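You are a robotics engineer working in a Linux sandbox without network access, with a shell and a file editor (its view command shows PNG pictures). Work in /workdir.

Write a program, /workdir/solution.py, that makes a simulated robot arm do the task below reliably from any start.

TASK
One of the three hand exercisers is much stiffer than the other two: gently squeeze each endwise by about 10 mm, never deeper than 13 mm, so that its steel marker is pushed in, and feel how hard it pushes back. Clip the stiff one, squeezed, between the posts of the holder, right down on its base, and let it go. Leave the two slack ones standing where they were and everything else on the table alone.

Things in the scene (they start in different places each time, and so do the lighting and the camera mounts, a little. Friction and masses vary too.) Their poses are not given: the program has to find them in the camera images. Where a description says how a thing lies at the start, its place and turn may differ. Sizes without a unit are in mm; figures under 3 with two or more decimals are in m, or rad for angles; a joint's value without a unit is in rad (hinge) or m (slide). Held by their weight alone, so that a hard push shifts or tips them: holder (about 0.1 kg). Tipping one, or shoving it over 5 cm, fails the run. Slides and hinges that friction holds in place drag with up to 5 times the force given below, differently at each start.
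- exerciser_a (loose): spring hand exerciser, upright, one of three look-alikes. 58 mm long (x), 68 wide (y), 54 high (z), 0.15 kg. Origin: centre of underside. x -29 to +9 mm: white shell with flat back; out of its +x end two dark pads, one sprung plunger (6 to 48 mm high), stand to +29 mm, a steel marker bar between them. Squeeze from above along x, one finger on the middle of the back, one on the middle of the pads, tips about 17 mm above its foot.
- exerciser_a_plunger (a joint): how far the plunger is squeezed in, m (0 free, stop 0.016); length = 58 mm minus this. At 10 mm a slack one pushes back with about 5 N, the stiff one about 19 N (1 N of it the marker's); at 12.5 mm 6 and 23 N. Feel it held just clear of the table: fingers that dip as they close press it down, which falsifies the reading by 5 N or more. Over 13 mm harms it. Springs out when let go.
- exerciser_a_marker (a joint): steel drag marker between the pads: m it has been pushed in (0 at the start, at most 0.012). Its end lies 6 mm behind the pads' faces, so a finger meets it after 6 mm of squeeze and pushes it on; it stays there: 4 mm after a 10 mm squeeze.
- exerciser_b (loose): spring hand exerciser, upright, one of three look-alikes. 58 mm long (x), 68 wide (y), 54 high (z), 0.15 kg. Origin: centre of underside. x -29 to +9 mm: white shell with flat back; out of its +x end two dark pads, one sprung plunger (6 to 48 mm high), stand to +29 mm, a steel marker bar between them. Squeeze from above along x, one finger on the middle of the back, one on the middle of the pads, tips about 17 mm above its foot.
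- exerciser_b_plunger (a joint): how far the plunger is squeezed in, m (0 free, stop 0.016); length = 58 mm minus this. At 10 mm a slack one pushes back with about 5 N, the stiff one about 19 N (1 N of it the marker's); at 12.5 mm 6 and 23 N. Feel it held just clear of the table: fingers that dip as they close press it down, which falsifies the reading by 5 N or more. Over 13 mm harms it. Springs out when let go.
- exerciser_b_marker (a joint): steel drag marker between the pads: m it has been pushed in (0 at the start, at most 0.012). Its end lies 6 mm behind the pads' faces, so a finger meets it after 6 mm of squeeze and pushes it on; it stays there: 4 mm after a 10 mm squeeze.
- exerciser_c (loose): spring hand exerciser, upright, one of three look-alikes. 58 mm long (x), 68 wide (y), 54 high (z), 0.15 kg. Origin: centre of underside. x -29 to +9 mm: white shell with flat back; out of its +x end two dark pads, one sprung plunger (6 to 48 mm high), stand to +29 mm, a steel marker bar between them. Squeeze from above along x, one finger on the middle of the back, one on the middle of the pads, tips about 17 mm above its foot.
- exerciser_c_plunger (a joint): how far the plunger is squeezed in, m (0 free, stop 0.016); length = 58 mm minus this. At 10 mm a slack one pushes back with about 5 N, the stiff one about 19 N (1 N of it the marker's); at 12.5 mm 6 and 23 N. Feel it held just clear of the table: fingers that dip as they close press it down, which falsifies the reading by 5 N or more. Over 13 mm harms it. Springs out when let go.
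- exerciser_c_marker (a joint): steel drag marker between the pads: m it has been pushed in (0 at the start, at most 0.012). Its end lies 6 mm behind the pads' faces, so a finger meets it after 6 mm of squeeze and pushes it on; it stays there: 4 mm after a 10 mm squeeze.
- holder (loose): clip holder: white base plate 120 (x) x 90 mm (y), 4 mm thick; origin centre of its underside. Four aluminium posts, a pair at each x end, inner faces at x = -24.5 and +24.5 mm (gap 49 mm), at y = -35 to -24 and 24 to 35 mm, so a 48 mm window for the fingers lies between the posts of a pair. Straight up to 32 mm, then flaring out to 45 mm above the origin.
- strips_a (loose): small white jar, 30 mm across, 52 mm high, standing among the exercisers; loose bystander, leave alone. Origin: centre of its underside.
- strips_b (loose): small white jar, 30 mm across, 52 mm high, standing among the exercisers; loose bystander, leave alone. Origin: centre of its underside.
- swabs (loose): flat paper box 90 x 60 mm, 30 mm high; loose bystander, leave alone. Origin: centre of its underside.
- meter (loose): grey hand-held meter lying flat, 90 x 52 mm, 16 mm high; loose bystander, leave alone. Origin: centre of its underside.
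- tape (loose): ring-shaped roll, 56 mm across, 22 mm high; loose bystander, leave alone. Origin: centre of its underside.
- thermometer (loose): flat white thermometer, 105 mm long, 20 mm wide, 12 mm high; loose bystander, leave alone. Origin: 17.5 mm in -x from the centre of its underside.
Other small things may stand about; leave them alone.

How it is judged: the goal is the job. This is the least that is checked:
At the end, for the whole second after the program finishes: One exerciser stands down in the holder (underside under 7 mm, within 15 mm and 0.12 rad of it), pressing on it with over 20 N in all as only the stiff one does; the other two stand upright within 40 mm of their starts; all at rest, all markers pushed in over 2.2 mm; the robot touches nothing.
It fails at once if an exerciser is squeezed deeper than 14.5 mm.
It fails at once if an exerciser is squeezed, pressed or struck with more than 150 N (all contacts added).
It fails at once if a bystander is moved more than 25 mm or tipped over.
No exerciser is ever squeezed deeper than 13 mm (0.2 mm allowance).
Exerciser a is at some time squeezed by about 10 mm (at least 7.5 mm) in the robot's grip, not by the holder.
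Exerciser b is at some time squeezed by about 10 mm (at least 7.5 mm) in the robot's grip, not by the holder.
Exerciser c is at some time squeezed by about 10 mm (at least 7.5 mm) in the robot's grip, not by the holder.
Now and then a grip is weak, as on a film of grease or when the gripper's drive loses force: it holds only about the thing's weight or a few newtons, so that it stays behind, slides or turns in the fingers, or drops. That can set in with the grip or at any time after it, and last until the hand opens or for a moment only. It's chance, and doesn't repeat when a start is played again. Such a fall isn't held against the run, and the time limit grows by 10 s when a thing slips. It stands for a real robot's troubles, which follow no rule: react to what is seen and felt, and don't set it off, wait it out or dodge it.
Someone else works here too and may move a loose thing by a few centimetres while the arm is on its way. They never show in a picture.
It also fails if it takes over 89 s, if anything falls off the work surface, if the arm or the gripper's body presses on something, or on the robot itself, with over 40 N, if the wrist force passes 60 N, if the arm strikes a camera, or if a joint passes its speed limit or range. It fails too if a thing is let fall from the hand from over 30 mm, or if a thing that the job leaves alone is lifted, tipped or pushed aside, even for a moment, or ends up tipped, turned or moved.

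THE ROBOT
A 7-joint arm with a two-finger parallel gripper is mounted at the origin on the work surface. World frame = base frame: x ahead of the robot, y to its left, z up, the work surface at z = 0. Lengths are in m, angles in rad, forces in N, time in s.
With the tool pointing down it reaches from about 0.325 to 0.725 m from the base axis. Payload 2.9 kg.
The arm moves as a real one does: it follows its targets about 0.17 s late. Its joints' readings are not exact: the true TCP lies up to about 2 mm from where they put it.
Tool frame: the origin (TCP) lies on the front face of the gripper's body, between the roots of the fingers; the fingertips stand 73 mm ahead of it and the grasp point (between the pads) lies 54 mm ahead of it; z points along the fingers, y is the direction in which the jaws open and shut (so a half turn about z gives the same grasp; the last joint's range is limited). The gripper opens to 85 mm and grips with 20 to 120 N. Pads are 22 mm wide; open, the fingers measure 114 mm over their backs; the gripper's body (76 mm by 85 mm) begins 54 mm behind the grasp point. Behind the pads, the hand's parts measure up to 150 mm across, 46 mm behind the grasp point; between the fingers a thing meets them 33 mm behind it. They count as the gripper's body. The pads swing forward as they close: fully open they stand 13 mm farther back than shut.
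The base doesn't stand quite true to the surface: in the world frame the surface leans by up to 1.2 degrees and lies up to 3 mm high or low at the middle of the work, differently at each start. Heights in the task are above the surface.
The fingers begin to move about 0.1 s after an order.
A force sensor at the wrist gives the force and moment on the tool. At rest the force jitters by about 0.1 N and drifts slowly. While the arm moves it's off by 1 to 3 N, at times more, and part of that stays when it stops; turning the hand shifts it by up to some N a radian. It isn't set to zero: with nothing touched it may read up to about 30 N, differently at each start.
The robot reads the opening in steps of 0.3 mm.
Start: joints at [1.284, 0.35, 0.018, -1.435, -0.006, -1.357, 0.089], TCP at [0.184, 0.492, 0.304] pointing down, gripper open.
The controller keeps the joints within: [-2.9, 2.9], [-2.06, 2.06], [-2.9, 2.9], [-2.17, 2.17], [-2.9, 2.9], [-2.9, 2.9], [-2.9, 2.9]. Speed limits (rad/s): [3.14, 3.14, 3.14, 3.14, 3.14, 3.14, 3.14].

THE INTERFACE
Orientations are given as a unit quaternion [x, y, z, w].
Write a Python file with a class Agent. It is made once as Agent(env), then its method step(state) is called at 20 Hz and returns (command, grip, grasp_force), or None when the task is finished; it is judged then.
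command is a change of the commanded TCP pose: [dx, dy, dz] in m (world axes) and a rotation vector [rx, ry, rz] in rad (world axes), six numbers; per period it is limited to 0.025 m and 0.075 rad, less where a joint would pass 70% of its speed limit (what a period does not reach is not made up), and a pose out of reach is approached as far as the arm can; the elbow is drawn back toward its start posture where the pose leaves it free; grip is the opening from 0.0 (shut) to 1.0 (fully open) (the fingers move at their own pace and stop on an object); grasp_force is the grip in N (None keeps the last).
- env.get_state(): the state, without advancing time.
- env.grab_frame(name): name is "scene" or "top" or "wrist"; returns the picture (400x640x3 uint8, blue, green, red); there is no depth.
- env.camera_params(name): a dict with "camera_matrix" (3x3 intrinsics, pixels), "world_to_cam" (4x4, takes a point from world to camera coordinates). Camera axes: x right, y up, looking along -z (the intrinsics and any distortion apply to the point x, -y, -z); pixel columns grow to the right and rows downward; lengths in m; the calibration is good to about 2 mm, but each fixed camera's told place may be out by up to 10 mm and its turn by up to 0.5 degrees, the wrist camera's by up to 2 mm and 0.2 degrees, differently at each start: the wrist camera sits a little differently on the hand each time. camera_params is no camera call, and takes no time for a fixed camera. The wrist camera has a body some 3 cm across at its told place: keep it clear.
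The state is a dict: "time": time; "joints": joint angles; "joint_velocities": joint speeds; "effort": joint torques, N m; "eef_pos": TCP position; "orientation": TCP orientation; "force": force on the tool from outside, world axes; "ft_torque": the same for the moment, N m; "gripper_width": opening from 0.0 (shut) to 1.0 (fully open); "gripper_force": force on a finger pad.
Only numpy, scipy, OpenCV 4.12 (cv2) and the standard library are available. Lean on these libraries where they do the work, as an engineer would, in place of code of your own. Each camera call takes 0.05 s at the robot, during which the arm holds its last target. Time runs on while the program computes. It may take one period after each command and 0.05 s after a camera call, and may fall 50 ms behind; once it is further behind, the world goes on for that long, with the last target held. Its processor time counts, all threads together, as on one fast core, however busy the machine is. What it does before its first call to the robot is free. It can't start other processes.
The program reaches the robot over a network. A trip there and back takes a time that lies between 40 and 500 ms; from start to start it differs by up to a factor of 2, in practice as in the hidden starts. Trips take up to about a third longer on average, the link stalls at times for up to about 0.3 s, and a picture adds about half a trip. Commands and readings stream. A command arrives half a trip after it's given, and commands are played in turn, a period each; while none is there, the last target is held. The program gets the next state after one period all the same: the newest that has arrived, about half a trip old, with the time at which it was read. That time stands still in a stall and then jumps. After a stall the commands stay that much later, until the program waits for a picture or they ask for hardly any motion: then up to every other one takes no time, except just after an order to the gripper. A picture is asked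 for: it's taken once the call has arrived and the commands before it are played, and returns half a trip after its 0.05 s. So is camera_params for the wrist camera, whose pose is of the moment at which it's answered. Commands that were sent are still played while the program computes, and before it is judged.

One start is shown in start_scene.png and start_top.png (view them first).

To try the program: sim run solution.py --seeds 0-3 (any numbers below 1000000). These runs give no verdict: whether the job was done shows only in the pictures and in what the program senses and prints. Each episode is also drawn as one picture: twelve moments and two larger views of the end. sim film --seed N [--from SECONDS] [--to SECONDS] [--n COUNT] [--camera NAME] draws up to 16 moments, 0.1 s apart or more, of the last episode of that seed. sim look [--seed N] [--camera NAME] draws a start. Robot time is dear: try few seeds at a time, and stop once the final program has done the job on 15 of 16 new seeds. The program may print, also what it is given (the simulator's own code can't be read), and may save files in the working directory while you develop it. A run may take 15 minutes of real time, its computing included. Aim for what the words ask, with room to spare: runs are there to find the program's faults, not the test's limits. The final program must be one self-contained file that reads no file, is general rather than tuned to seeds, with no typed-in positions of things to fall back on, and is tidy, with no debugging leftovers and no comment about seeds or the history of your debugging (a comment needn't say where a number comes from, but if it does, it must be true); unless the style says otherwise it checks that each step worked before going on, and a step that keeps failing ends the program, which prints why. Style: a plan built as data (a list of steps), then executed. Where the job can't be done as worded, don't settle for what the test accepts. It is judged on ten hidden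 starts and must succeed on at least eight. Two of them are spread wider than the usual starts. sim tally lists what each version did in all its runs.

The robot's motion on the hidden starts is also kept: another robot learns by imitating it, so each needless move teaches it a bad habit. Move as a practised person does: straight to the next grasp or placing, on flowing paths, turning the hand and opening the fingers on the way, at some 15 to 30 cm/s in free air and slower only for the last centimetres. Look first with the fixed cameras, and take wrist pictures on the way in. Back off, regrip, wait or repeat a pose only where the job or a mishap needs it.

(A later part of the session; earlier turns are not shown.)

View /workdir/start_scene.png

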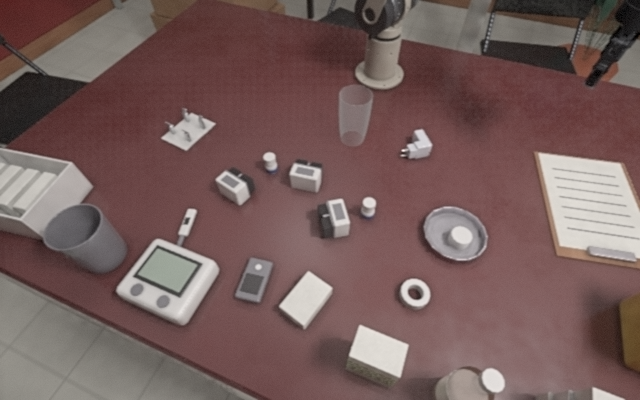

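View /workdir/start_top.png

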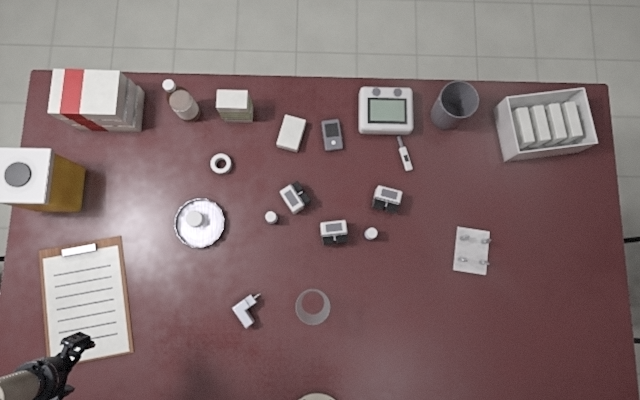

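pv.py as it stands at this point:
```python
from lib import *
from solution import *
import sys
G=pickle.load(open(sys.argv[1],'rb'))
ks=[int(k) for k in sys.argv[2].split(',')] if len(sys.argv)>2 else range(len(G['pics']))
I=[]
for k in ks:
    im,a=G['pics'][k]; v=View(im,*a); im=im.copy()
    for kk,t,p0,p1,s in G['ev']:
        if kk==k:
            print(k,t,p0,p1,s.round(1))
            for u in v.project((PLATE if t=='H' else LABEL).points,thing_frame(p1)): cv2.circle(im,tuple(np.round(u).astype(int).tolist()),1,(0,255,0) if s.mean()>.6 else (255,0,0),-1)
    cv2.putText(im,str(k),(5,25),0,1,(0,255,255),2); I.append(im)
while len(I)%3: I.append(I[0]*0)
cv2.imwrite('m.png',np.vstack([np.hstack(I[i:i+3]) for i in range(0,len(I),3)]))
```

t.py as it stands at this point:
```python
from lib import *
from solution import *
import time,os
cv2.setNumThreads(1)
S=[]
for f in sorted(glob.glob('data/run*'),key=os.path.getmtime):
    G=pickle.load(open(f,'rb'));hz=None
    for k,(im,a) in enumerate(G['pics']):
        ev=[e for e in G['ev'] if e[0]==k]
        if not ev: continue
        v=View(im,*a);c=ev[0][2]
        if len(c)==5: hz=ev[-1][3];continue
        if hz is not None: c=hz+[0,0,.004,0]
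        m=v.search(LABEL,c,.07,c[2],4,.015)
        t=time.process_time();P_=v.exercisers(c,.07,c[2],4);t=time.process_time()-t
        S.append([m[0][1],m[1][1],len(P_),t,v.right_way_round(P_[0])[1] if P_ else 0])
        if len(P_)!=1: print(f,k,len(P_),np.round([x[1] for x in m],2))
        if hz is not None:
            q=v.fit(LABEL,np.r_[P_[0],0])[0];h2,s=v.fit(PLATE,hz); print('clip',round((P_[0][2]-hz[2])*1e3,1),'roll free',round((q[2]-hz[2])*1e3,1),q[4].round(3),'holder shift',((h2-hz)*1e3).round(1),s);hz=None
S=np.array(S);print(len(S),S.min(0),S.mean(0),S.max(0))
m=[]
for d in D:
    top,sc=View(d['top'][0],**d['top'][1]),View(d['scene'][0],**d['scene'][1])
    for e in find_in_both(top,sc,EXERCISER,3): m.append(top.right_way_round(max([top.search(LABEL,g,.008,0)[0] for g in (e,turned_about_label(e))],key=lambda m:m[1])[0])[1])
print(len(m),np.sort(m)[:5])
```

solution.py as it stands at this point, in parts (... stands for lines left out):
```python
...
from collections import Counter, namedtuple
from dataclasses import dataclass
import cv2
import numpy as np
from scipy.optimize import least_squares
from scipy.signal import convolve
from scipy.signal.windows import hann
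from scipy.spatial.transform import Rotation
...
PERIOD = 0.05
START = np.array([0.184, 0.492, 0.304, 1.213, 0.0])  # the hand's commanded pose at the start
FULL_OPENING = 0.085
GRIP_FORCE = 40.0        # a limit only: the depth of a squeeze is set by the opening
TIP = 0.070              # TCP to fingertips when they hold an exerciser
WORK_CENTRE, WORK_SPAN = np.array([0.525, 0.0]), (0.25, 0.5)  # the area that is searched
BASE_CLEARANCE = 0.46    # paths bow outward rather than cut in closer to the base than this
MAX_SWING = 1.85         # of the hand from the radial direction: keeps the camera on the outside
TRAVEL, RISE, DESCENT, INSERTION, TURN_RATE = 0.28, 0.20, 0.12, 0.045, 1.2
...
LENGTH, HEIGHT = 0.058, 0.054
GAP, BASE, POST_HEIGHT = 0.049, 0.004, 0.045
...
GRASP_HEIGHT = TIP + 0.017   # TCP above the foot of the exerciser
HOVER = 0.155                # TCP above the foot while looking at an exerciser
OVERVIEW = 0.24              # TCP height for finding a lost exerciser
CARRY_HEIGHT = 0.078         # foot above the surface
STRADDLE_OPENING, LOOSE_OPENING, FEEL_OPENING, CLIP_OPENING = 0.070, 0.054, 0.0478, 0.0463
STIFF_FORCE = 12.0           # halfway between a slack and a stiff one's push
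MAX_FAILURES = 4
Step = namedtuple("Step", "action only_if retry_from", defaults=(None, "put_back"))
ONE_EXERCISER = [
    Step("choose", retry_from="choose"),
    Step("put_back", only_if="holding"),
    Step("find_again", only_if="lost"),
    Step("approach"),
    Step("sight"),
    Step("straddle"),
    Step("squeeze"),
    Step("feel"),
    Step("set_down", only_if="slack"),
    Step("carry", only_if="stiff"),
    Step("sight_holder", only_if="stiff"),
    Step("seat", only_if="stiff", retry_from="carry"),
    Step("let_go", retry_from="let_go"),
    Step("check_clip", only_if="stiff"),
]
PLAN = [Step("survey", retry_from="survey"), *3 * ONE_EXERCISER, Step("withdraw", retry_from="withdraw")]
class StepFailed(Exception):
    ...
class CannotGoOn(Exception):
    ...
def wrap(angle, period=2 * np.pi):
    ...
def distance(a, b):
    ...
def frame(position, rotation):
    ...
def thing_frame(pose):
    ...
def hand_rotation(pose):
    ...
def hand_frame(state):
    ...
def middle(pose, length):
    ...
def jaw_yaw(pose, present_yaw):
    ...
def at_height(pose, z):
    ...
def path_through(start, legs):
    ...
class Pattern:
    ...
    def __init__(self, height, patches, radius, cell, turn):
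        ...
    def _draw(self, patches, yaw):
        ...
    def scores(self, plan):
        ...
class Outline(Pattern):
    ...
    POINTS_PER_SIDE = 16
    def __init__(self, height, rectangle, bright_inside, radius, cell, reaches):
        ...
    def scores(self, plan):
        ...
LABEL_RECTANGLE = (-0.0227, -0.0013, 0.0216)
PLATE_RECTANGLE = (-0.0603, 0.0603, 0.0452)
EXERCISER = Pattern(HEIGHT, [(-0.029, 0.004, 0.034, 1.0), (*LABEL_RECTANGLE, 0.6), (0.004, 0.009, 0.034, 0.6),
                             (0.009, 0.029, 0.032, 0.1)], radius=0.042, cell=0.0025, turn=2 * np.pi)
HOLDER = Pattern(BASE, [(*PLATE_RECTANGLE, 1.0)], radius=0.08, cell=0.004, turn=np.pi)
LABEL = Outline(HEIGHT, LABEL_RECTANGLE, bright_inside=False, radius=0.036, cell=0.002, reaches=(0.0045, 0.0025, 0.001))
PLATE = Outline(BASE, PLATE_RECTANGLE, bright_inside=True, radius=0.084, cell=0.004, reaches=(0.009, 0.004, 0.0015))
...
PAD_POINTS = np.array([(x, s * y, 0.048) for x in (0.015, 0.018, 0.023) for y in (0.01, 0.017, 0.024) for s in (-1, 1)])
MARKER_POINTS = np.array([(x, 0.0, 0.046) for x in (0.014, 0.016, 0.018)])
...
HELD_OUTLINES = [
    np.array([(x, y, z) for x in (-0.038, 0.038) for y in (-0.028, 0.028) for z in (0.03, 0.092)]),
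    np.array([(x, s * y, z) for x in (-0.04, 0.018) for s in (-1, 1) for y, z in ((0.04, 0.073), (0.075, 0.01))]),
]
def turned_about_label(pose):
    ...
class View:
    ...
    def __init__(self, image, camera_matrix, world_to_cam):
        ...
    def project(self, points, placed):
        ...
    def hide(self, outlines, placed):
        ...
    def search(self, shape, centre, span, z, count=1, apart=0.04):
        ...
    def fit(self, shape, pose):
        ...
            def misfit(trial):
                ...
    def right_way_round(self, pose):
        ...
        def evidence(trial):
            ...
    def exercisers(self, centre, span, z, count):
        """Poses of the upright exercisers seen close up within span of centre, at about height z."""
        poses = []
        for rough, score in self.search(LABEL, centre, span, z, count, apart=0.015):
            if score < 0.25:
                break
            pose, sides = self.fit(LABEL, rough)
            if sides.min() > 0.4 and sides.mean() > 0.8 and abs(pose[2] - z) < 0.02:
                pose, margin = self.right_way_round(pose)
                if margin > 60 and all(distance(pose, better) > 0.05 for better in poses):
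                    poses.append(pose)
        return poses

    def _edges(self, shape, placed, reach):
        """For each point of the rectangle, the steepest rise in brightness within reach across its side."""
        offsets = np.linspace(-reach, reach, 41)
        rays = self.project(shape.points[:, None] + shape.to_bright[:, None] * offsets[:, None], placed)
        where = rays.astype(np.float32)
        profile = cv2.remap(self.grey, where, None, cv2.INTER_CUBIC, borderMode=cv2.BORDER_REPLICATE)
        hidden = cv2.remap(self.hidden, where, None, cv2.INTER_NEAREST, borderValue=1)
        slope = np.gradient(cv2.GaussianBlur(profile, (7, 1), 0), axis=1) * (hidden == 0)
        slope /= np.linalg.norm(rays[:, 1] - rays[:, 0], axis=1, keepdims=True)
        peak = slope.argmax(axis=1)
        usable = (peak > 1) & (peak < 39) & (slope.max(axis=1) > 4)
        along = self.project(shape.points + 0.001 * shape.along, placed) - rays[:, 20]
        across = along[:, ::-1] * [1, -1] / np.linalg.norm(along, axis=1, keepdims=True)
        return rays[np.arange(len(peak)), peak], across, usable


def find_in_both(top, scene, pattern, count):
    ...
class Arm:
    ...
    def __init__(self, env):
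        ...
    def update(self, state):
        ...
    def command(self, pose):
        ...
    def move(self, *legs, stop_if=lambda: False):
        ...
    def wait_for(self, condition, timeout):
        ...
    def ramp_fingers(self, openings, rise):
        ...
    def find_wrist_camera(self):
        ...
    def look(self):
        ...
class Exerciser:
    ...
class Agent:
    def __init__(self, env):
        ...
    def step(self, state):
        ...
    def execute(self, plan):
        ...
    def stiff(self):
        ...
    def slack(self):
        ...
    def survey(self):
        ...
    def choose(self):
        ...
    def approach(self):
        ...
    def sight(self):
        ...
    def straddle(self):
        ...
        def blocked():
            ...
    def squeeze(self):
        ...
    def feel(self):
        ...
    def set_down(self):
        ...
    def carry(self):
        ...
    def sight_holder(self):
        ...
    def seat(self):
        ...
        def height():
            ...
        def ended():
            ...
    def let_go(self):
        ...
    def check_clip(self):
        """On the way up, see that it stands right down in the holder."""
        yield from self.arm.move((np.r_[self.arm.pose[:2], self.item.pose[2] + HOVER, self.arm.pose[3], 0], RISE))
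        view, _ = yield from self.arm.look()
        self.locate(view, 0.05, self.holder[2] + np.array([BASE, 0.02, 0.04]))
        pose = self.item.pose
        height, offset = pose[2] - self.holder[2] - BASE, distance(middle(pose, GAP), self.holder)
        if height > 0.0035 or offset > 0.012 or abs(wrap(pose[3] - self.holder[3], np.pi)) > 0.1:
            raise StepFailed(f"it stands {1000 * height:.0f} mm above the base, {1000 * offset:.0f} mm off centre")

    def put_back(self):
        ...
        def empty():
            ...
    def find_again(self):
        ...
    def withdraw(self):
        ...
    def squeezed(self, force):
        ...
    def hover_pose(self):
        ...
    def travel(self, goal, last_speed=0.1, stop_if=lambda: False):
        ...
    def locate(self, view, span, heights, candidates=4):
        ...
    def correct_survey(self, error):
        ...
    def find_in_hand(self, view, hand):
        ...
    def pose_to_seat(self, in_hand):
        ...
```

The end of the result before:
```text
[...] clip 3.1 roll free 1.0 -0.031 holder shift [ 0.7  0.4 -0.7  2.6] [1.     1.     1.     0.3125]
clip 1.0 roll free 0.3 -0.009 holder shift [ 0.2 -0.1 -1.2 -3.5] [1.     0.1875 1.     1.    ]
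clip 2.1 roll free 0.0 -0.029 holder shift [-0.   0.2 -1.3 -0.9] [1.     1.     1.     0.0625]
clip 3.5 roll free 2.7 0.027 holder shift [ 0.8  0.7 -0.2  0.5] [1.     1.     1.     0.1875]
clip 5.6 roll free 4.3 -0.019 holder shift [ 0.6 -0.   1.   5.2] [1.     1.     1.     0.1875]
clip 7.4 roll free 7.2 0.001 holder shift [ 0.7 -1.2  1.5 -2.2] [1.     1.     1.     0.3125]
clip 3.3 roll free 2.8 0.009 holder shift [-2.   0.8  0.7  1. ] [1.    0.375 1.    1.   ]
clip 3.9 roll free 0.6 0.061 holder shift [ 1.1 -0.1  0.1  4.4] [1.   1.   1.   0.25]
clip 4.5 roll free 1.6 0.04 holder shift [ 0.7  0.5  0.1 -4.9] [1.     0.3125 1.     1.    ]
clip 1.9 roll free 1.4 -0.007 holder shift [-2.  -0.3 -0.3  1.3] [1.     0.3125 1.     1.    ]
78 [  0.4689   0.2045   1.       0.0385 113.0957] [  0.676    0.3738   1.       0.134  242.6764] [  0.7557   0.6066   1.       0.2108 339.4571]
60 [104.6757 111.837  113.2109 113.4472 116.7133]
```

```bash
cd /workdir; python3 - <<'E'
s=open('solution.py').read()
def rep(a,b):
    global s
    assert s.count(a)==1,a
    s=s.replace(a,b)
rep('''            if score < 0.25:
                break
''','''            if score < 0.3 or any(distance(rough, better) < 0.05 for better in poses):
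                continue
''')
rep("if margin > 60 and all(distance(pose, better) > 0.05 for better in poses):","if margin > 60:")
rep('''        self.locate(view, 0.05, self.holder[2]''','''        plate, sides = view.fit(PLATE, self.holder)
        if np.sort(sides)[1] > 0.6:
            self.holder = plate
        self.locate(view, 0.05, self.holder[2]''')
open('solution.py','w').write(s)
E
cat > inj.py <<'E'
_C=Agent
class Agent(_C):
    n=0;on=False;used=False
    def step(s,st):
        r=super().step(st)
        if r is None: return r
        if not s.used and s.tag==TAG and (s.item.push or 99)>12:
            s.n+=1
            if s.n>N: s.on=s.used=True; print('INJECT',round(st['time'],1),st['eef_pos'].round(3))
        if s.on and r[1]*85>65: s.on=False
        return (r[0],max(r[1],W/85),r[2]) if s.on else r
E
inj(){ (cat solution.py dbg.py; echo "TAG,N,W='$2',$3,$4"; cat inj.py) > x_$1.py; sim run x_$1.py --seeds $1 | grep -v -e "press " -e "^1 run" > out_$1.txt; }
inj 6 carry 26 62; inj 7 carry 22 56.5; inj 9 seat 16 57;  inj 11 carry 1 59; cat out_6.txt out_7.txt out_9.txt out_11.txt
```

```text
seed 6: ran (14.52 s, 1.13 s of it while the program computed)
  peaks (forces smoothed over 0.04 s; joint_speed as a share of its limit): {'wrist_N': 2.4, 'joint_speed': 0.31}
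  printed:
    6.2 s: pushes back with 20.3 N, squeezed 9.9 mm
    INJECT 7.5 [0.575 0.214 0.178]
    7.8 s: carry failed: the grip gave way
    9.2 s: find_again failed: no upright exerciser is seen there
    10.4 s: find_again failed: no upright exerciser is seen there
    11.7 s: find_again failed: no upright exerciser is seen there
    12.9 s: find_again failed: no upright exerciser is seen there
    Giving up at find_again: no upright exerciser is seen there
    data/run_139870553.pkl
seed 6 drawn, picture: /workdir/pics/film_38_6.png
seed 7: ran (36.41 s, 0.11 s of it while the program computed)
  peaks (forces smoothed over 0.04 s; joint_speed as a share of its limit): {'wrist_N': 13.18, 'joint_speed': 0.29}
  printed:
    5.7 s: pushes back with 18.7 N, squeezed 9.9 mm
    INJECT 6.8 [0.593 0.203 0.178]
    7.4 s: carry failed: the grip gave way
    14.1 s: pushes back with 16.4 N, squeezed 9.9 mm
    inhand [ 2.3 -0.5 87.1] side -1.0 tilt -0.019 corr [  4.    1.5 -77.   -7.9] sides [0.5 1.  0.8 0. ]
    seat dz -0.8 w 46.7 F 21.2
    clip [-1.2 -1.4  3.1] 0.0
    26.6 s: pushes back with 6.1 N, squeezed 10.2 mm
    33.0 s: pushes back with 4.9 N, squeezed 10.2 mm
    35.0 s: done
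    data/run_226879679.pkl
seed 7 drawn, picture: /workdir/pics/film_39_7.png
seed 9: ran (35.64 s, 0.57 s of it while the program computed)
  peaks (forces smoothed over 0.04 s; joint_speed as a share of its limit): {'wrist_N': 8.62, 'joint_speed': 0.22}; upsets: ['exerciser_a was moved 22 mm at 2.7 s']
  printed:
    6.2 s: pushes back with 18.3 N, squeezed 9.9 mm
    inhand [-0.5  0.7 90. ] side -1.0 tilt 0.008 corr [ -5.8  -4.8 -68.   31.9] sides [0.8 0.9 0.6 0. ]
    INJECT 10.1 [ 0.412 -0.257  0.149]
    seat dz 34.4 w 57.1 F 3.8
    12.1 s: check_clip failed: no upright exerciser is seen there
    17.0 s: pushes back with 17.5 N, squeezed 9.9 mm
    inhand [ 0.1  0.9 88.8] side -1.0 tilt 0.006 corr [ -1.4   1.1 -71.8  -4.1] sides [0.6 1.  0.8 0. ]
    seat dz 1.1 w 46.7 F 21.1
    clip [0.4 0.2 5. ] 0.005
    26.3 s: pushes back with 6.9 N, squeezed 10.2 mm
    32.2 s: pushes back with 5.3 N, squeezed 10.2 mm
    34.2 s: done
    data/run_325041523.pkl
seed 9 drawn, picture: /workdir/pics/film_40_9.png
seed 11: ran (27.33 s, 0.15 s of it while the program computed)
  peaks (forces smoothed over 0.04 s; joint_speed as a share of its limit): {'wrist_N': 11.87, 'joint_speed': 0.39}
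  printed:
    5.3 s: pushes back with 18.9 N, squeezed 9.9 mm
    INJECT 5.3 [0.466 0.181 0.092]
    5.6 s: carry failed: the grip gave way
    9.1 s: pushes back with 16.4 N, squeezed 9.9 mm
    inhand [-0.2  0.1 90.8] side -1.0 tilt -0.003 corr [  1.2   2.7 -74.2   3.9] sides [0.8 0.  0.6 1. ]
    seat dz 0.7 w 46.7 F 20.5
    clip [-0.7 -0.9  4.3] -0.005
    18.9 s: pushes back with 5.8 N, squeezed 10.2 mm
    24.1 s: pushes back with 6.3 N, squeezed 10.2 mm
    26.0 s: done
    data/run_406374673.pkl
seed 11 drawn, picture: /workdir/pics/film_41_11.png
```

```bash
cd /workdir; python3 pv.py data/run_325041523.pkl 4,5,6 | head -12
```

View /workdir/m.png

View /workdir/pics/film_38_6.png

```text
4 H [ 0.4104 -0.2564  0.003   0.1191] [ 0.4084 -0.2575  0.0041  0.1162] [1.  1.  1.  0.2]
4 E [ 0.4044 -0.2444  0.0081  0.0873] [ 0.4091 -0.2561  0.04    0.1175] [1.  1.  1.  0.3]
4 E [ 0.4024 -0.3024  0.0081 -1.4835] [ 0.3997 -0.2963 -0.0098 -1.4002] [0.9 0.7 0.1 0.3]
4 E [ 0.4024 -0.2784  0.0081  1.4835] [ 0.3957 -0.2728 -0.0094  1.7437] [0.1 0.3 0.9 0.8]
4 E [ 0.4244 -0.3004  0.0081 -1.5708] [ 0.4235 -0.3033  0.0194 -1.5303] [0.7 0.1 0.3 0.9]
4 E [ 0.4064 -0.2504  0.0241  0.0873] [ 0.4091 -0.2561  0.0401  0.1172] [1.  1.  1.  0.3]
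4 E [ 0.4064 -0.3064  0.0241 -1.4835] [ 0.4105 -0.309   0.0349 -1.4005] [0.8 0.6 0.2 0. ]
4 E [ 0.4244 -0.3044  0.0241 -1.4835] [ 0.4252 -0.3038  0.0175 -1.3795] [0.9 0.2 0.4 0.5]
4 E [ 0.4444 -0.2804  0.0241  0.1745] [ 0.4438 -0.2788  0.018   0.1221] [0.6 0.6 0.7 0. ]
4 E [ 0.4104 -0.2584  0.0441  0.0873] [ 0.4091 -0.2561  0.04    0.1182] [1.  1.  1.  0.3]
4 E [ 0.4424 -0.2804  0.0441  0.1745] [ 0.4424 -0.2711  0.0219  0.0731] [0.9 0.  0.8 0.4]
4 E [ 0.4384 -0.2564  0.0441  0.0873] [ 0.4424 -0.2703  0.0214  0.1074] [0.8 0.9 0.7 0.3]
```

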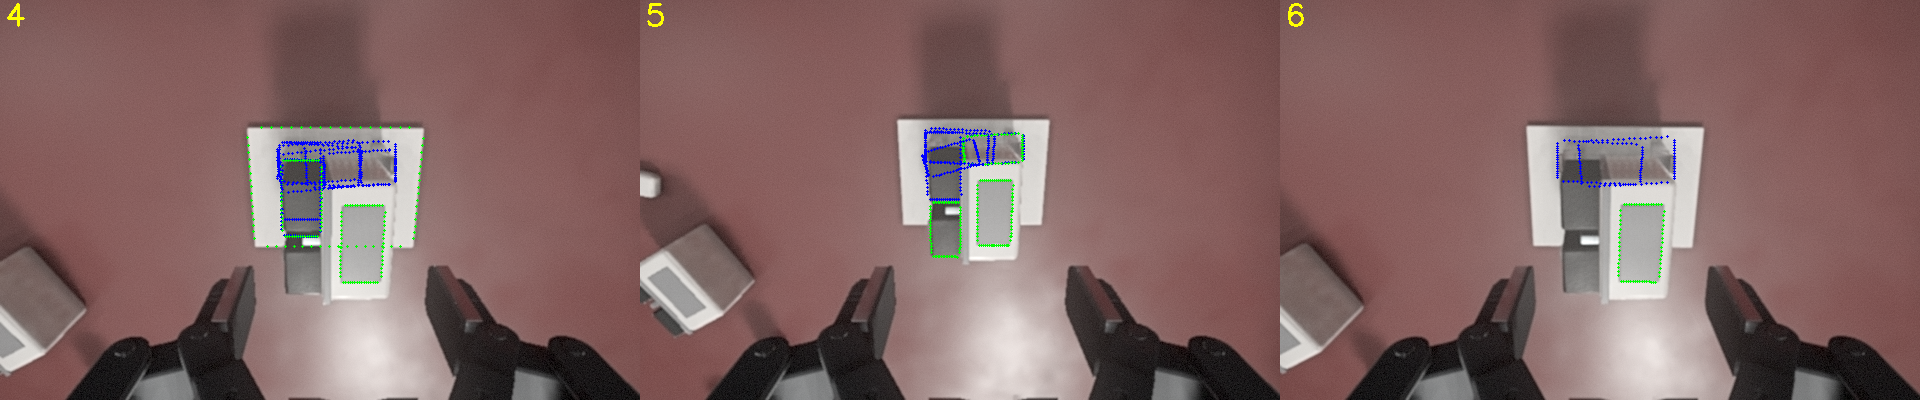

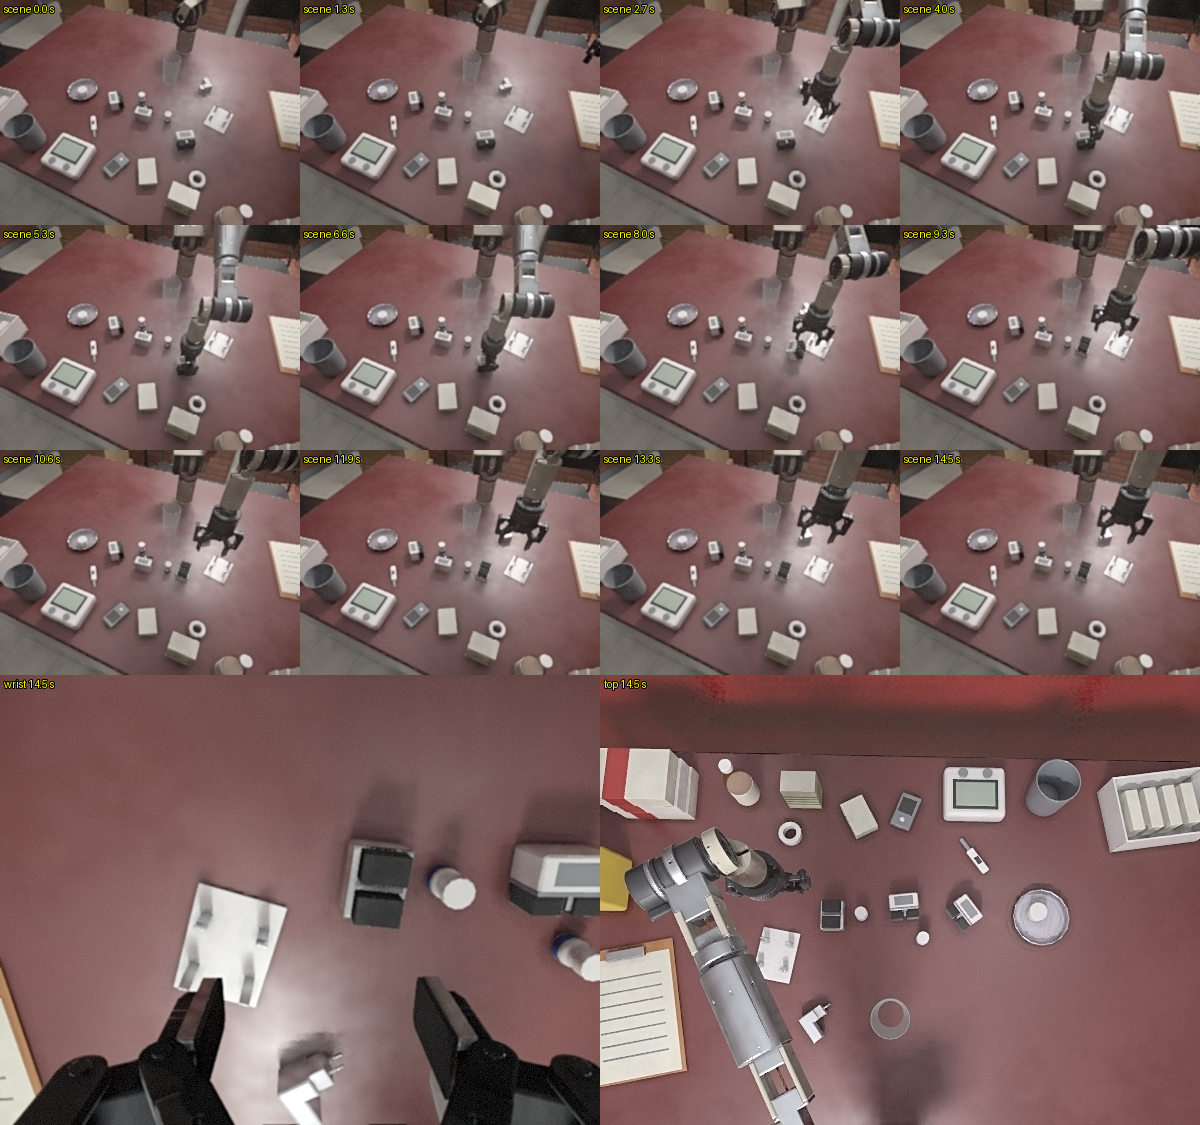

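```bash
cd /workdir; python3 - <<'E'
s=open('solution.py').read()
def rep(a,b):
    global s
    assert s.count(a)==1,a
    s=s.replace(a,b)
rep("slope.max(axis=1) > 4","slope.max(axis=1) > 3")
rep("sides.min() > 0.4 and sides.mean() > 0.8","sides.min() > 0.2 and sides.mean() > 0.78")
open('solution.py','w').write(s)
E
python3 t.py | grep -v ^clip; sed -n '1,70p;255,620p' solution.py
```

```text
data/run_139870553.pkl 3 0 [0.41 0.37 0.37 0.34]
data/run_139870553.pkl 5 0 [0.33 0.32 0.31 0.3 ]
data/run_139870553.pkl 6 0 [0.34 0.34 0.32 0.31]
data/run_325041523.pkl 4 0 [0.58 0.48 0.46 0.44]
"""Squeeze three hand exercisers, feel which is the stiff one and clip it into the holder.

The job is the list PLAN at the end of the constants; Agent executes it step by step.
Lengths are in m, angles in rad, forces in N, times in s.
A hand pose is (x, y, z, yaw, tilt about the jaw axis), pointing down when the tilt is 0.
A thing's pose is (x, y, z, yaw) of its origin, with its roll added while it is in the hand.
"""
from collections import Counter, namedtuple
from dataclasses import dataclass

import cv2
import numpy as np
from scipy.optimize import least_squares
from scipy.signal import convolve
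from scipy.signal.windows import hann
from scipy.spatial.transform import Rotation

# Robot
PERIOD = 0.05
START = np.array([0.184, 0.492, 0.304, 1.213, 0.0])  # the hand's commanded pose at the start
FULL_OPENING = 0.085
GRIP_FORCE = 40.0        # a limit only: the depth of a squeeze is set by the opening
TIP = 0.070              # TCP to fingertips when they hold an exerciser
WORK_CENTRE, WORK_SPAN = np.array([0.525, 0.0]), (0.25, 0.5)  # the area that is searched
BASE_CLEARANCE = 0.46    # paths bow outward rather than cut in closer to the base than this
MAX_SWING = 1.85         # of the hand from the radial direction: keeps the camera on the outside
TRAVEL, RISE, DESCENT, INSERTION, TURN_RATE = 0.28, 0.20, 0.12, 0.045, 1.2

# Things
LENGTH, HEIGHT = 0.058, 0.054
GAP, BASE, POST_HEIGHT = 0.049, 0.004, 0.045

# Handling
GRASP_HEIGHT = TIP + 0.017   # TCP above the foot of the exerciser
HOVER = 0.155                # TCP above the foot while looking at an exerciser
OVERVIEW = 0.24              # TCP height for finding a lost exerciser
CARRY_HEIGHT = 0.078         # foot above the surface
STRADDLE_OPENING, LOOSE_OPENING, FEEL_OPENING, CLIP_OPENING = 0.070, 0.054, 0.0478, 0.0463
STIFF_FORCE = 12.0           # halfway between a slack and a stiff one's push
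MAX_FAILURES = 4

Step = namedtuple("Step", "action only_if retry_from", defaults=(None, "put_back"))
ONE_EXERCISER = [
    Step("choose", retry_from="choose"),
    Step("put_back", only_if="holding"),
    Step("find_again", only_if="lost"),
    Step("approach"),
    Step("sight"),
    Step("straddle"),
    Step("squeeze"),
    Step("feel"),
    Step("set_down", only_if="slack"),
    Step("carry", only_if="stiff"),
    Step("sight_holder", only_if="stiff"),
    Step("seat", only_if="stiff", retry_from="carry"),
    Step("let_go", retry_from="let_go"),
    Step("check_clip", only_if="stiff"),
]
PLAN = [Step("survey", retry_from="survey"), *3 * ONE_EXERCISER, Step("withdraw", retry_from="withdraw")]


class StepFailed(Exception):
    """A step did not work; the plan is taken up again at its retry_from."""


class CannotGoOn(Exception):
    """Trying again would not help."""


# ---------------------------------------------------------------- geometry
            if usable.sum() < 12:
                return pose, np.zeros(4)

            def misfit(trial):
                return ((self.project(shape.points, thing_frame(trial)) - seen) * across).sum(axis=1) * usable

            result = least_squares(misfit, pose, loss="cauchy", f_scale=reach / 0.002, max_nfev=10,
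                                   x_scale=[0.002, 0.002, 0.002, 0.05, 0.05][:len(pose)])
            pose = result.x
        return pose, (usable & (abs(result.fun) < 0.9)).reshape(4, -1).mean(axis=1)

    def right_way_round(self, pose):
        """Of the two poses a label allows, the one that puts the pads where they are seen, and by what margin."""
        def evidence(trial):
            pads, marker = (cv2.remap(self.image, self.project(points, thing_frame(trial))[None].astype(np.float32),
                                      None, cv2.INTER_LINEAR, borderMode=cv2.BORDER_REPLICATE)[0]
                            for points in (PAD_POINTS, MARKER_POINTS))
            # The pads are dark and, unlike a shadow, colourless; the marker is brighter than they are.
            return np.median(marker) - np.median(pads) - np.median(pads.max(axis=1) + 2 * np.ptp(pads, axis=1))

        turned = turned_about_label(pose)
        margin = evidence(pose) - evidence(turned)
        return (pose if margin > 0 else turned), abs(margin)

    def exercisers(self, centre, span, z, count):
        """Poses of the upright exercisers seen close up within span of centre, at about height z."""
        poses = []
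        for rough, score in self.search(LABEL, centre, span, z, count, apart=0.015):
            if score < 0.3 or any(distance(rough, better) < 0.05 for better in poses):
                continue
            pose, sides = self.fit(LABEL, rough)
            if sides.min() > 0.2 and sides.mean() > 0.78 and abs(pose[2] - z) < 0.02:
                pose, margin = self.right_way_round(pose)
                if margin > 60:
                    poses.append(pose)
        return poses

    def _edges(self, shape, placed, reach):
        """For each point of the rectangle, the steepest rise in brightness within reach across its side."""
        offsets = np.linspace(-reach, reach, 41)
        rays = self.project(shape.points[:, None] + shape.to_bright[:, None] * offsets[:, None], placed)
        where = rays.astype(np.float32)
        profile = cv2.remap(self.grey, where, None, cv2.INTER_CUBIC, borderMode=cv2.BORDER_REPLICATE)
        hidden = cv2.remap(self.hidden, where, None, cv2.INTER_NEAREST, borderValue=1)
        slope = np.gradient(cv2.GaussianBlur(profile, (7, 1), 0), axis=1) * (hidden == 0)
        slope /= np.linalg.norm(rays[:, 1] - rays[:, 0], axis=1, keepdims=True)
        peak = slope.argmax(axis=1)
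        usable = (peak > 1) & (peak < 39) & (slope.max(axis=1) > 3)
        along = self.project(shape.points + 0.001 * shape.along, placed) - rays[:, 20]
        across = along[:, ::-1] * [1, -1] / np.linalg.norm(along, axis=1, keepdims=True)
        return rays[np.arange(len(peak)), peak], across, usable


def find_in_both(top, scene, pattern, count):
    """Poses of the best matches in the top view, ranked with the scene view's second opinion."""
    ranked = []
    for pose, score in top.search(pattern, WORK_CENTRE, WORK_SPAN, 0.0, count + 2):
        (_, second_opinion), = scene.search(pattern, pose, 0.04, 0.0)
        ranked.append(((2 * score + second_opinion) / 3, pose))
    ranked.sort(key=lambda entry: -entry[0])
    return [pose for score, pose in ranked[:count] if score > 0.72]


# ---------------------------------------------------------------- the arm

class Arm:
    """Keeps the commanded pose and opening. Its motions are generators of one command a period."""

    def __init__(self, env):
        self.env = env
        self.state = None
        self.pose = START.copy()
        self.opening = FULL_OPENING
        self.speed = 0.0
        self.camera_matrix = self.hand_to_cam = None

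    def update(self, state):
        if self.state is not None and state["time"] > self.state["time"]:
            moved = np.linalg.norm(state["eef_pos"] - self.state["eef_pos"])
            self.speed = moved / (state["time"] - self.state["time"])
        self.state = state

    time = property(lambda self: self.state["time"])
    position = property(lambda self: self.state["eef_pos"])
    width = property(lambda self: self.state["gripper_width"] * FULL_OPENING)
    pad_force = property(lambda self: self.state["gripper_force"])
    upward_force = property(lambda self: self.state["force"][2])
    lag = property(lambda self: np.linalg.norm(self.position - self.pose[:3]))

    def command(self, pose):
        turn = (hand_rotation(pose) * hand_rotation(self.pose).inv()).as_rotvec()
        shift, self.pose = pose[:3] - self.pose[:3], pose.copy()
        return np.r_[shift, turn]

    def move(self, *legs, stop_if=lambda: False):
        """Follow the legs; returns False if stopped on the way."""
        for pose in path_through(self.pose, legs):
            if stop_if():
                return False
            yield self.command(pose)
        return True

    def wait_for(self, condition, timeout):
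        """Hold still until the condition is met; returns whether it was."""
        end = self.time + timeout
        while not condition():
            if self.time > end:
                return False
            yield np.zeros(6)
        return True

    def ramp_fingers(self, openings, rise):
        """Lead the fingers through the openings, one a period, while the hand rises evenly."""
        for self.opening in openings:
            yield self.command(self.pose + [0, 0, rise / len(openings), 0, 0])

    def find_wrist_camera(self):
        """Note how the camera sits on the hand, which must be at rest."""
        params = self.env.camera_params("wrist")
        self.camera_matrix = params["camera_matrix"]
        self.hand_to_cam = params["world_to_cam"] @ hand_frame(self.env.get_state())

    def look(self):
        """Take a wrist picture as the hand comes to rest; returns (view, the hand's frame then)."""
        arrived = yield from self.wait_for(lambda: self.lag < 0.006 and self.speed < 0.025, 1.8)
        if not arrived:  # part of the command was out of reach and is lost
            self.pose[:3] = self.position
        before = self.state
        image = self.env.grab_frame("wrist")
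        self.update(self.env.get_state())
        # The picture is taken between the two readings, nearer the second.
        turns = Rotation.from_quat([before["orientation"], self.state["orientation"]])
        hand = frame(0.3 * before["eef_pos"] + 0.7 * self.position, turns.mean([0.3, 0.7]))
        return View(image, self.camera_matrix, self.hand_to_cam @ np.linalg.inv(hand)), hand


# ---------------------------------------------------------------- the job

@dataclass(eq=False)
class Exerciser:
    pose: np.ndarray
    length: float = LENGTH
    seen_close: bool = False
    push: float = None


class Agent:
    def __init__(self, env):
        cv2.setNumThreads(1)
        self.env = env
        self.arm = Arm(env)
        self.exercisers = []
        self.item = None        # the exerciser being handled
        self.holder = None      # the holder's pose
        self.grasp = None       # the hand's pose at which the item was gripped
        self.seat_pose = None   # the hand's pose that puts the item on the holder's base
        self.holding = False
        self.lost = False       # the item is not where it was thought to be
        self.run = self.execute(PLAN)

    def step(self, state):
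        self.arm.update(state)
        command = next(self.run, None)
        if command is None:
            return None
        return command, self.arm.opening / FULL_OPENING, GRIP_FORCE

    def execute(self, plan):
        failures, index = Counter(), 0
        while index < len(plan):
            step = plan[index]
            try:
                if step.only_if is None or getattr(self, step.only_if):
                    yield from getattr(self, step.action)() or ()
                index += 1
            except (StepFailed, CannotGoOn) as why:
                print(f"{self.arm.time:.1f} s: {step.action} failed: {why}")
                failures[index] += 1
                if isinstance(why, CannotGoOn) or failures[index] >= MAX_FAILURES:
                    print(f"Giving up at {step.action}: {why}")
                    return
                while plan[index].action != step.retry_from:
                    index -= 1
        print(f"{self.arm.time:.1f} s: done")

    @property
    def stiff(self):
        return self.item.push > STIFF_FORCE

    @property
    def slack(self):
        return not self.stiff

    # ---- steps

    def survey(self):
        """Find everything roughly with the fixed cameras."""
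        top, scene = (View(self.env.grab_frame(name), params["camera_matrix"], params["world_to_cam"])
                      for name in ("top", "scene") for params in [self.env.camera_params(name)])
        self.arm.find_wrist_camera()
        exercisers, holders = find_in_both(top, scene, EXERCISER, 3), find_in_both(top, scene, HOLDER, 1)
        if len(exercisers) < 3 or not holders:
            raise StepFailed(f"found {len(exercisers)} exercisers and {len(holders)} holders")
        self.holder = holders[0]
        for pose in exercisers:
            either_way = [top.search(LABEL, guess, 0.008, 0.0)[0] for guess in (pose, turned_about_label(pose))]
            label, _ = max(either_way, key=lambda match: match[1])
            self.exercisers.append(Exerciser(top.right_way_round(label)[0]))

    def choose(self):
        """Take the nearest exerciser that has not been felt."""
        self.item = min((e for e in self.exercisers if e.push is None), key=lambda e: distance(e.pose, self.arm.pose))

    def approach(self):
        """Go to hover over the exerciser, turning the hand and setting the fingers on the way."""
        self.arm.opening = STRADDLE_OPENING
        yield from self.travel(self.hover_pose())

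    def sight(self):
        """Measure the exerciser with the wrist camera, from straight above it."""
        for _ in range(3):
            view, _ = yield from self.arm.look()
            self.locate(view, 0.07, [self.item.pose[2]])
            hover = self.hover_pose()
            if distance(hover, self.arm.pose) < 0.03 and abs(hover[3] - self.arm.pose[3]) < 0.4:
                return
            yield from self.arm.move((hover, RISE))
        raise StepFailed("the exerciser does not stay put")

    def straddle(self):
        """Lower the fingers on both sides of the exerciser."""
        arm, hover = self.arm, self.hover_pose()
        self.grasp = at_height(hover, self.item.pose[2] + GRASP_HEIGHT)
        free = arm.upward_force

        def blocked():
            return arm.upward_force - free > 8

        yield from arm.move((at_height(hover, hover[2] - 0.012), 0.1), (self.grasp, DESCENT), stop_if=blocked)
        arrived = yield from arm.wait_for(lambda: blocked() or arm.lag < 0.005, 1.5)
        if blocked() or not arrived:
            raise StepFailed("the fingers did not get down beside the exerciser")

    def squeeze(self):
        """Press it in by 10 mm, rising to make up for the fingers' dip and to lift it just clear."""
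        arm = self.arm
        touching = self.item.length + 0.001
        pressed = CLIP_OPENING if self.item.length == GAP else FEEL_OPENING
        self.holding = True
        # The arm is slow to reverse, so most of the rise is ordered while the fingers are still closing in.
        yield from arm.ramp_fingers(np.linspace(arm.opening, touching, 4)[1:], 0.005)
        yield from arm.ramp_fingers(np.linspace(touching, pressed, 13)[1:], 0.005)
        if not (yield from arm.wait_for(lambda: self.squeezed(2.0), 1.0)):
            raise StepFailed(f"weak grip: {arm.pad_force:.1f} N at {1000 * arm.width:.1f} mm")

    def feel(self):
        """Read how hard it pushes back once it hangs clear of the table."""
        arm = self.arm
        if not (yield from arm.wait_for(lambda: arm.position[2] > self.grasp[2] + 0.005, 1.5)):
            raise StepFailed("the hand did not rise")
        readings, end = [], arm.time + 0.15
        while arm.time < end:
            if not self.squeezed(2.0):
                raise StepFailed("the grip gave way")
            readings.append(arm.pad_force)
            yield np.zeros(6)
        if np.ptp(readings) > 4:
            raise StepFailed("the push is not steady")
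        self.item.push = float(np.median(readings))
        print(f"{arm.time:.1f} s: pushes back with {self.item.push:.1f} N, squeezed {1000 * (LENGTH - arm.width):.1f} mm")
        pushes = [e.push for e in self.exercisers if e.push is not None]
        stiff_ones = sum(push > STIFF_FORCE for push in pushes)
        if stiff_ones > 1 or (len(pushes) == 3 and stiff_ones == 0):
            raise CannotGoOn(f"not exactly one is stiff: {np.round(pushes, 1)} N")

    def set_down(self):
        """Stand it where it was gripped."""
        arm = self.arm
        yield from arm.move((self.grasp, DESCENT))
        if not (yield from arm.wait_for(lambda: arm.position[2] < self.grasp[2] + 0.005, 1.5)):
            raise StepFailed("the exerciser did not come down on the table")

    def carry(self):
        """Take it over the holder, squeezed a little further so that it passes between the posts."""
        arm = self.arm
        arm.opening = CLIP_OPENING
        over = np.r_[self.holder[:2], self.holder[2] + CARRY_HEIGHT + GRASP_HEIGHT, jaw_yaw(self.holder, arm.pose[3]), 0]
        while not (yield from self.travel(over, stop_if=lambda: not self.squeezed(STIFF_FORCE))):
            yield from arm.wait_for(lambda: arm.lag < 0.01 or arm.pad_force < 0.2, 1.0)
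            if not self.squeezed(STIFF_FORCE):
                raise StepFailed("the grip gave way")

    def sight_holder(self):
        """Measure the held exerciser and the holder in one picture, so that camera errors cancel."""
        arm = self.arm
        for _ in range(3):
            view, hand = yield from arm.look()
            in_hand = self.find_in_hand(view, hand)
            if in_hand is None or not self.squeezed(STIFF_FORCE):
                raise StepFailed("the exerciser is no longer properly held")
            view.hide(HELD_OUTLINES, hand)
            (rough, score), = view.search(PLATE, self.holder, 0.07, self.holder[2])
            pose, sides = view.fit(PLATE, rough)
            measured = min(sides[0], sides[2]) > 0.2 and max(sides[1], sides[3]) > 0.4 and abs(pose[2]) < 0.02
            if measured or score > 0.25:
                self.holder = pose if measured else rough
            self.seat_pose = self.pose_to_seat(in_hand)
            if measured and distance(self.seat_pose, arm.pose) < 0.045:
                return
            yield from arm.move((at_height(self.seat_pose, arm.pose[2] + (0 if measured else 0.03)), RISE))
        raise StepFailed("cannot make out the holder")

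    def seat(self):
        """Lower it between the posts until it is felt to stand on the base."""
        arm, seat = self.arm, self.seat_pose
        free = arm.upward_force

        def height():
            return arm.position[2] - seat[2]

        def ended():
            return arm.upward_force - free > (5 if height() < 0.004 else 15) or not self.squeezed(STIFF_FORCE)

        legs = [(POST_HEIGHT + 0.008, 0.08), (0.025, INSERTION), (0.008, 0.06), (0.002, 0.025), (-0.007, 0.008)]
        yield from arm.move(*[(at_height(seat, seat[2] + above), speed) for above, speed in legs], stop_if=ended)
        yield from arm.wait_for(ended, 0.5)
        yield arm.command(at_height(arm.pose, max(arm.pose[2], arm.position[2] - 0.002)))
        # If the grip gives way between the posts, they have it: check_clip then sees how far down it got.
        if height() > (0.005 if self.squeezed(STIFF_FORCE) else POST_HEIGHT):
            raise StepFailed(f"stopped {1000 * height():.0f} mm above the base")
        self.item.pose = np.r_[self.holder[:2], self.holder[2] + BASE + max(0.0, height()), self.holder[3]]
        self.item.length = GAP

    def let_go(self):
        """Ease the spring out, then open clear of it."""
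        arm = self.arm
        relaxed = self.item.length + 0.001
        yield from arm.ramp_fingers(np.r_[np.linspace(min(arm.opening, relaxed), relaxed, 6)[1:], STRADDLE_OPENING], 0.0)
        if not (yield from arm.wait_for(lambda: arm.width > relaxed and arm.pad_force < 1, 1.5)):
            raise StepFailed("the fingers did not come free")
        self.holding = False

    def check_clip(self):
        """On the way up, see that it stands right down in the holder."""
        yield from self.arm.move((np.r_[self.arm.pose[:2], self.item.pose[2] + HOVER, self.arm.pose[3], 0], RISE))
        view, _ = yield from self.arm.look()
        plate, sides = view.fit(PLATE, self.holder)
        if np.sort(sides)[1] > 0.6:
            self.holder = plate
        self.locate(view, 0.05, self.holder[2] + np.array([BASE, 0.02, 0.04]))
        pose = self.item.pose
        height, offset = pose[2] - self.holder[2] - BASE, distance(middle(pose, GAP), self.holder)
        if height > 0.0035 or offset > 0.012 or abs(wrap(pose[3] - self.holder[3], np.pi)) > 0.1:
            raise StepFailed(f"it stands {1000 * height:.0f} mm above the base, {1000 * offset:.0f} mm off centre")

    def put_back(self):
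        """After a mishap: stand it where it was gripped or, if it has left the fingers, note where."""
        arm = self.arm

        def empty():
            return arm.pad_force < 0.2

        if not empty() and arm.pose[2] > self.grasp[2] + 0.04:
            yield from self.travel(at_height(self.grasp, self.grasp[2] + 0.035), DESCENT, stop_if=empty)
        if not empty():
            arm.opening = LOOSE_OPENING  # if it has slid down, the table can push it back up
Traceback (most recent call last):
  File "/workdir/t.py", line 19, in <module>
    q=v.fit(LABEL,np.r_[P_[0],0])[0];h2,s=v.fit(PLATE,hz); print('clip',round((P_[0][2]-hz[2])*1e3,1),'roll free',round((q[2]-hz[2])*1e3,1),q[4].round(3),'holder shift',((h2-hz)*1e3).round(1),s);hz=None
                        ~~^^^
IndexError: list index out of range
```

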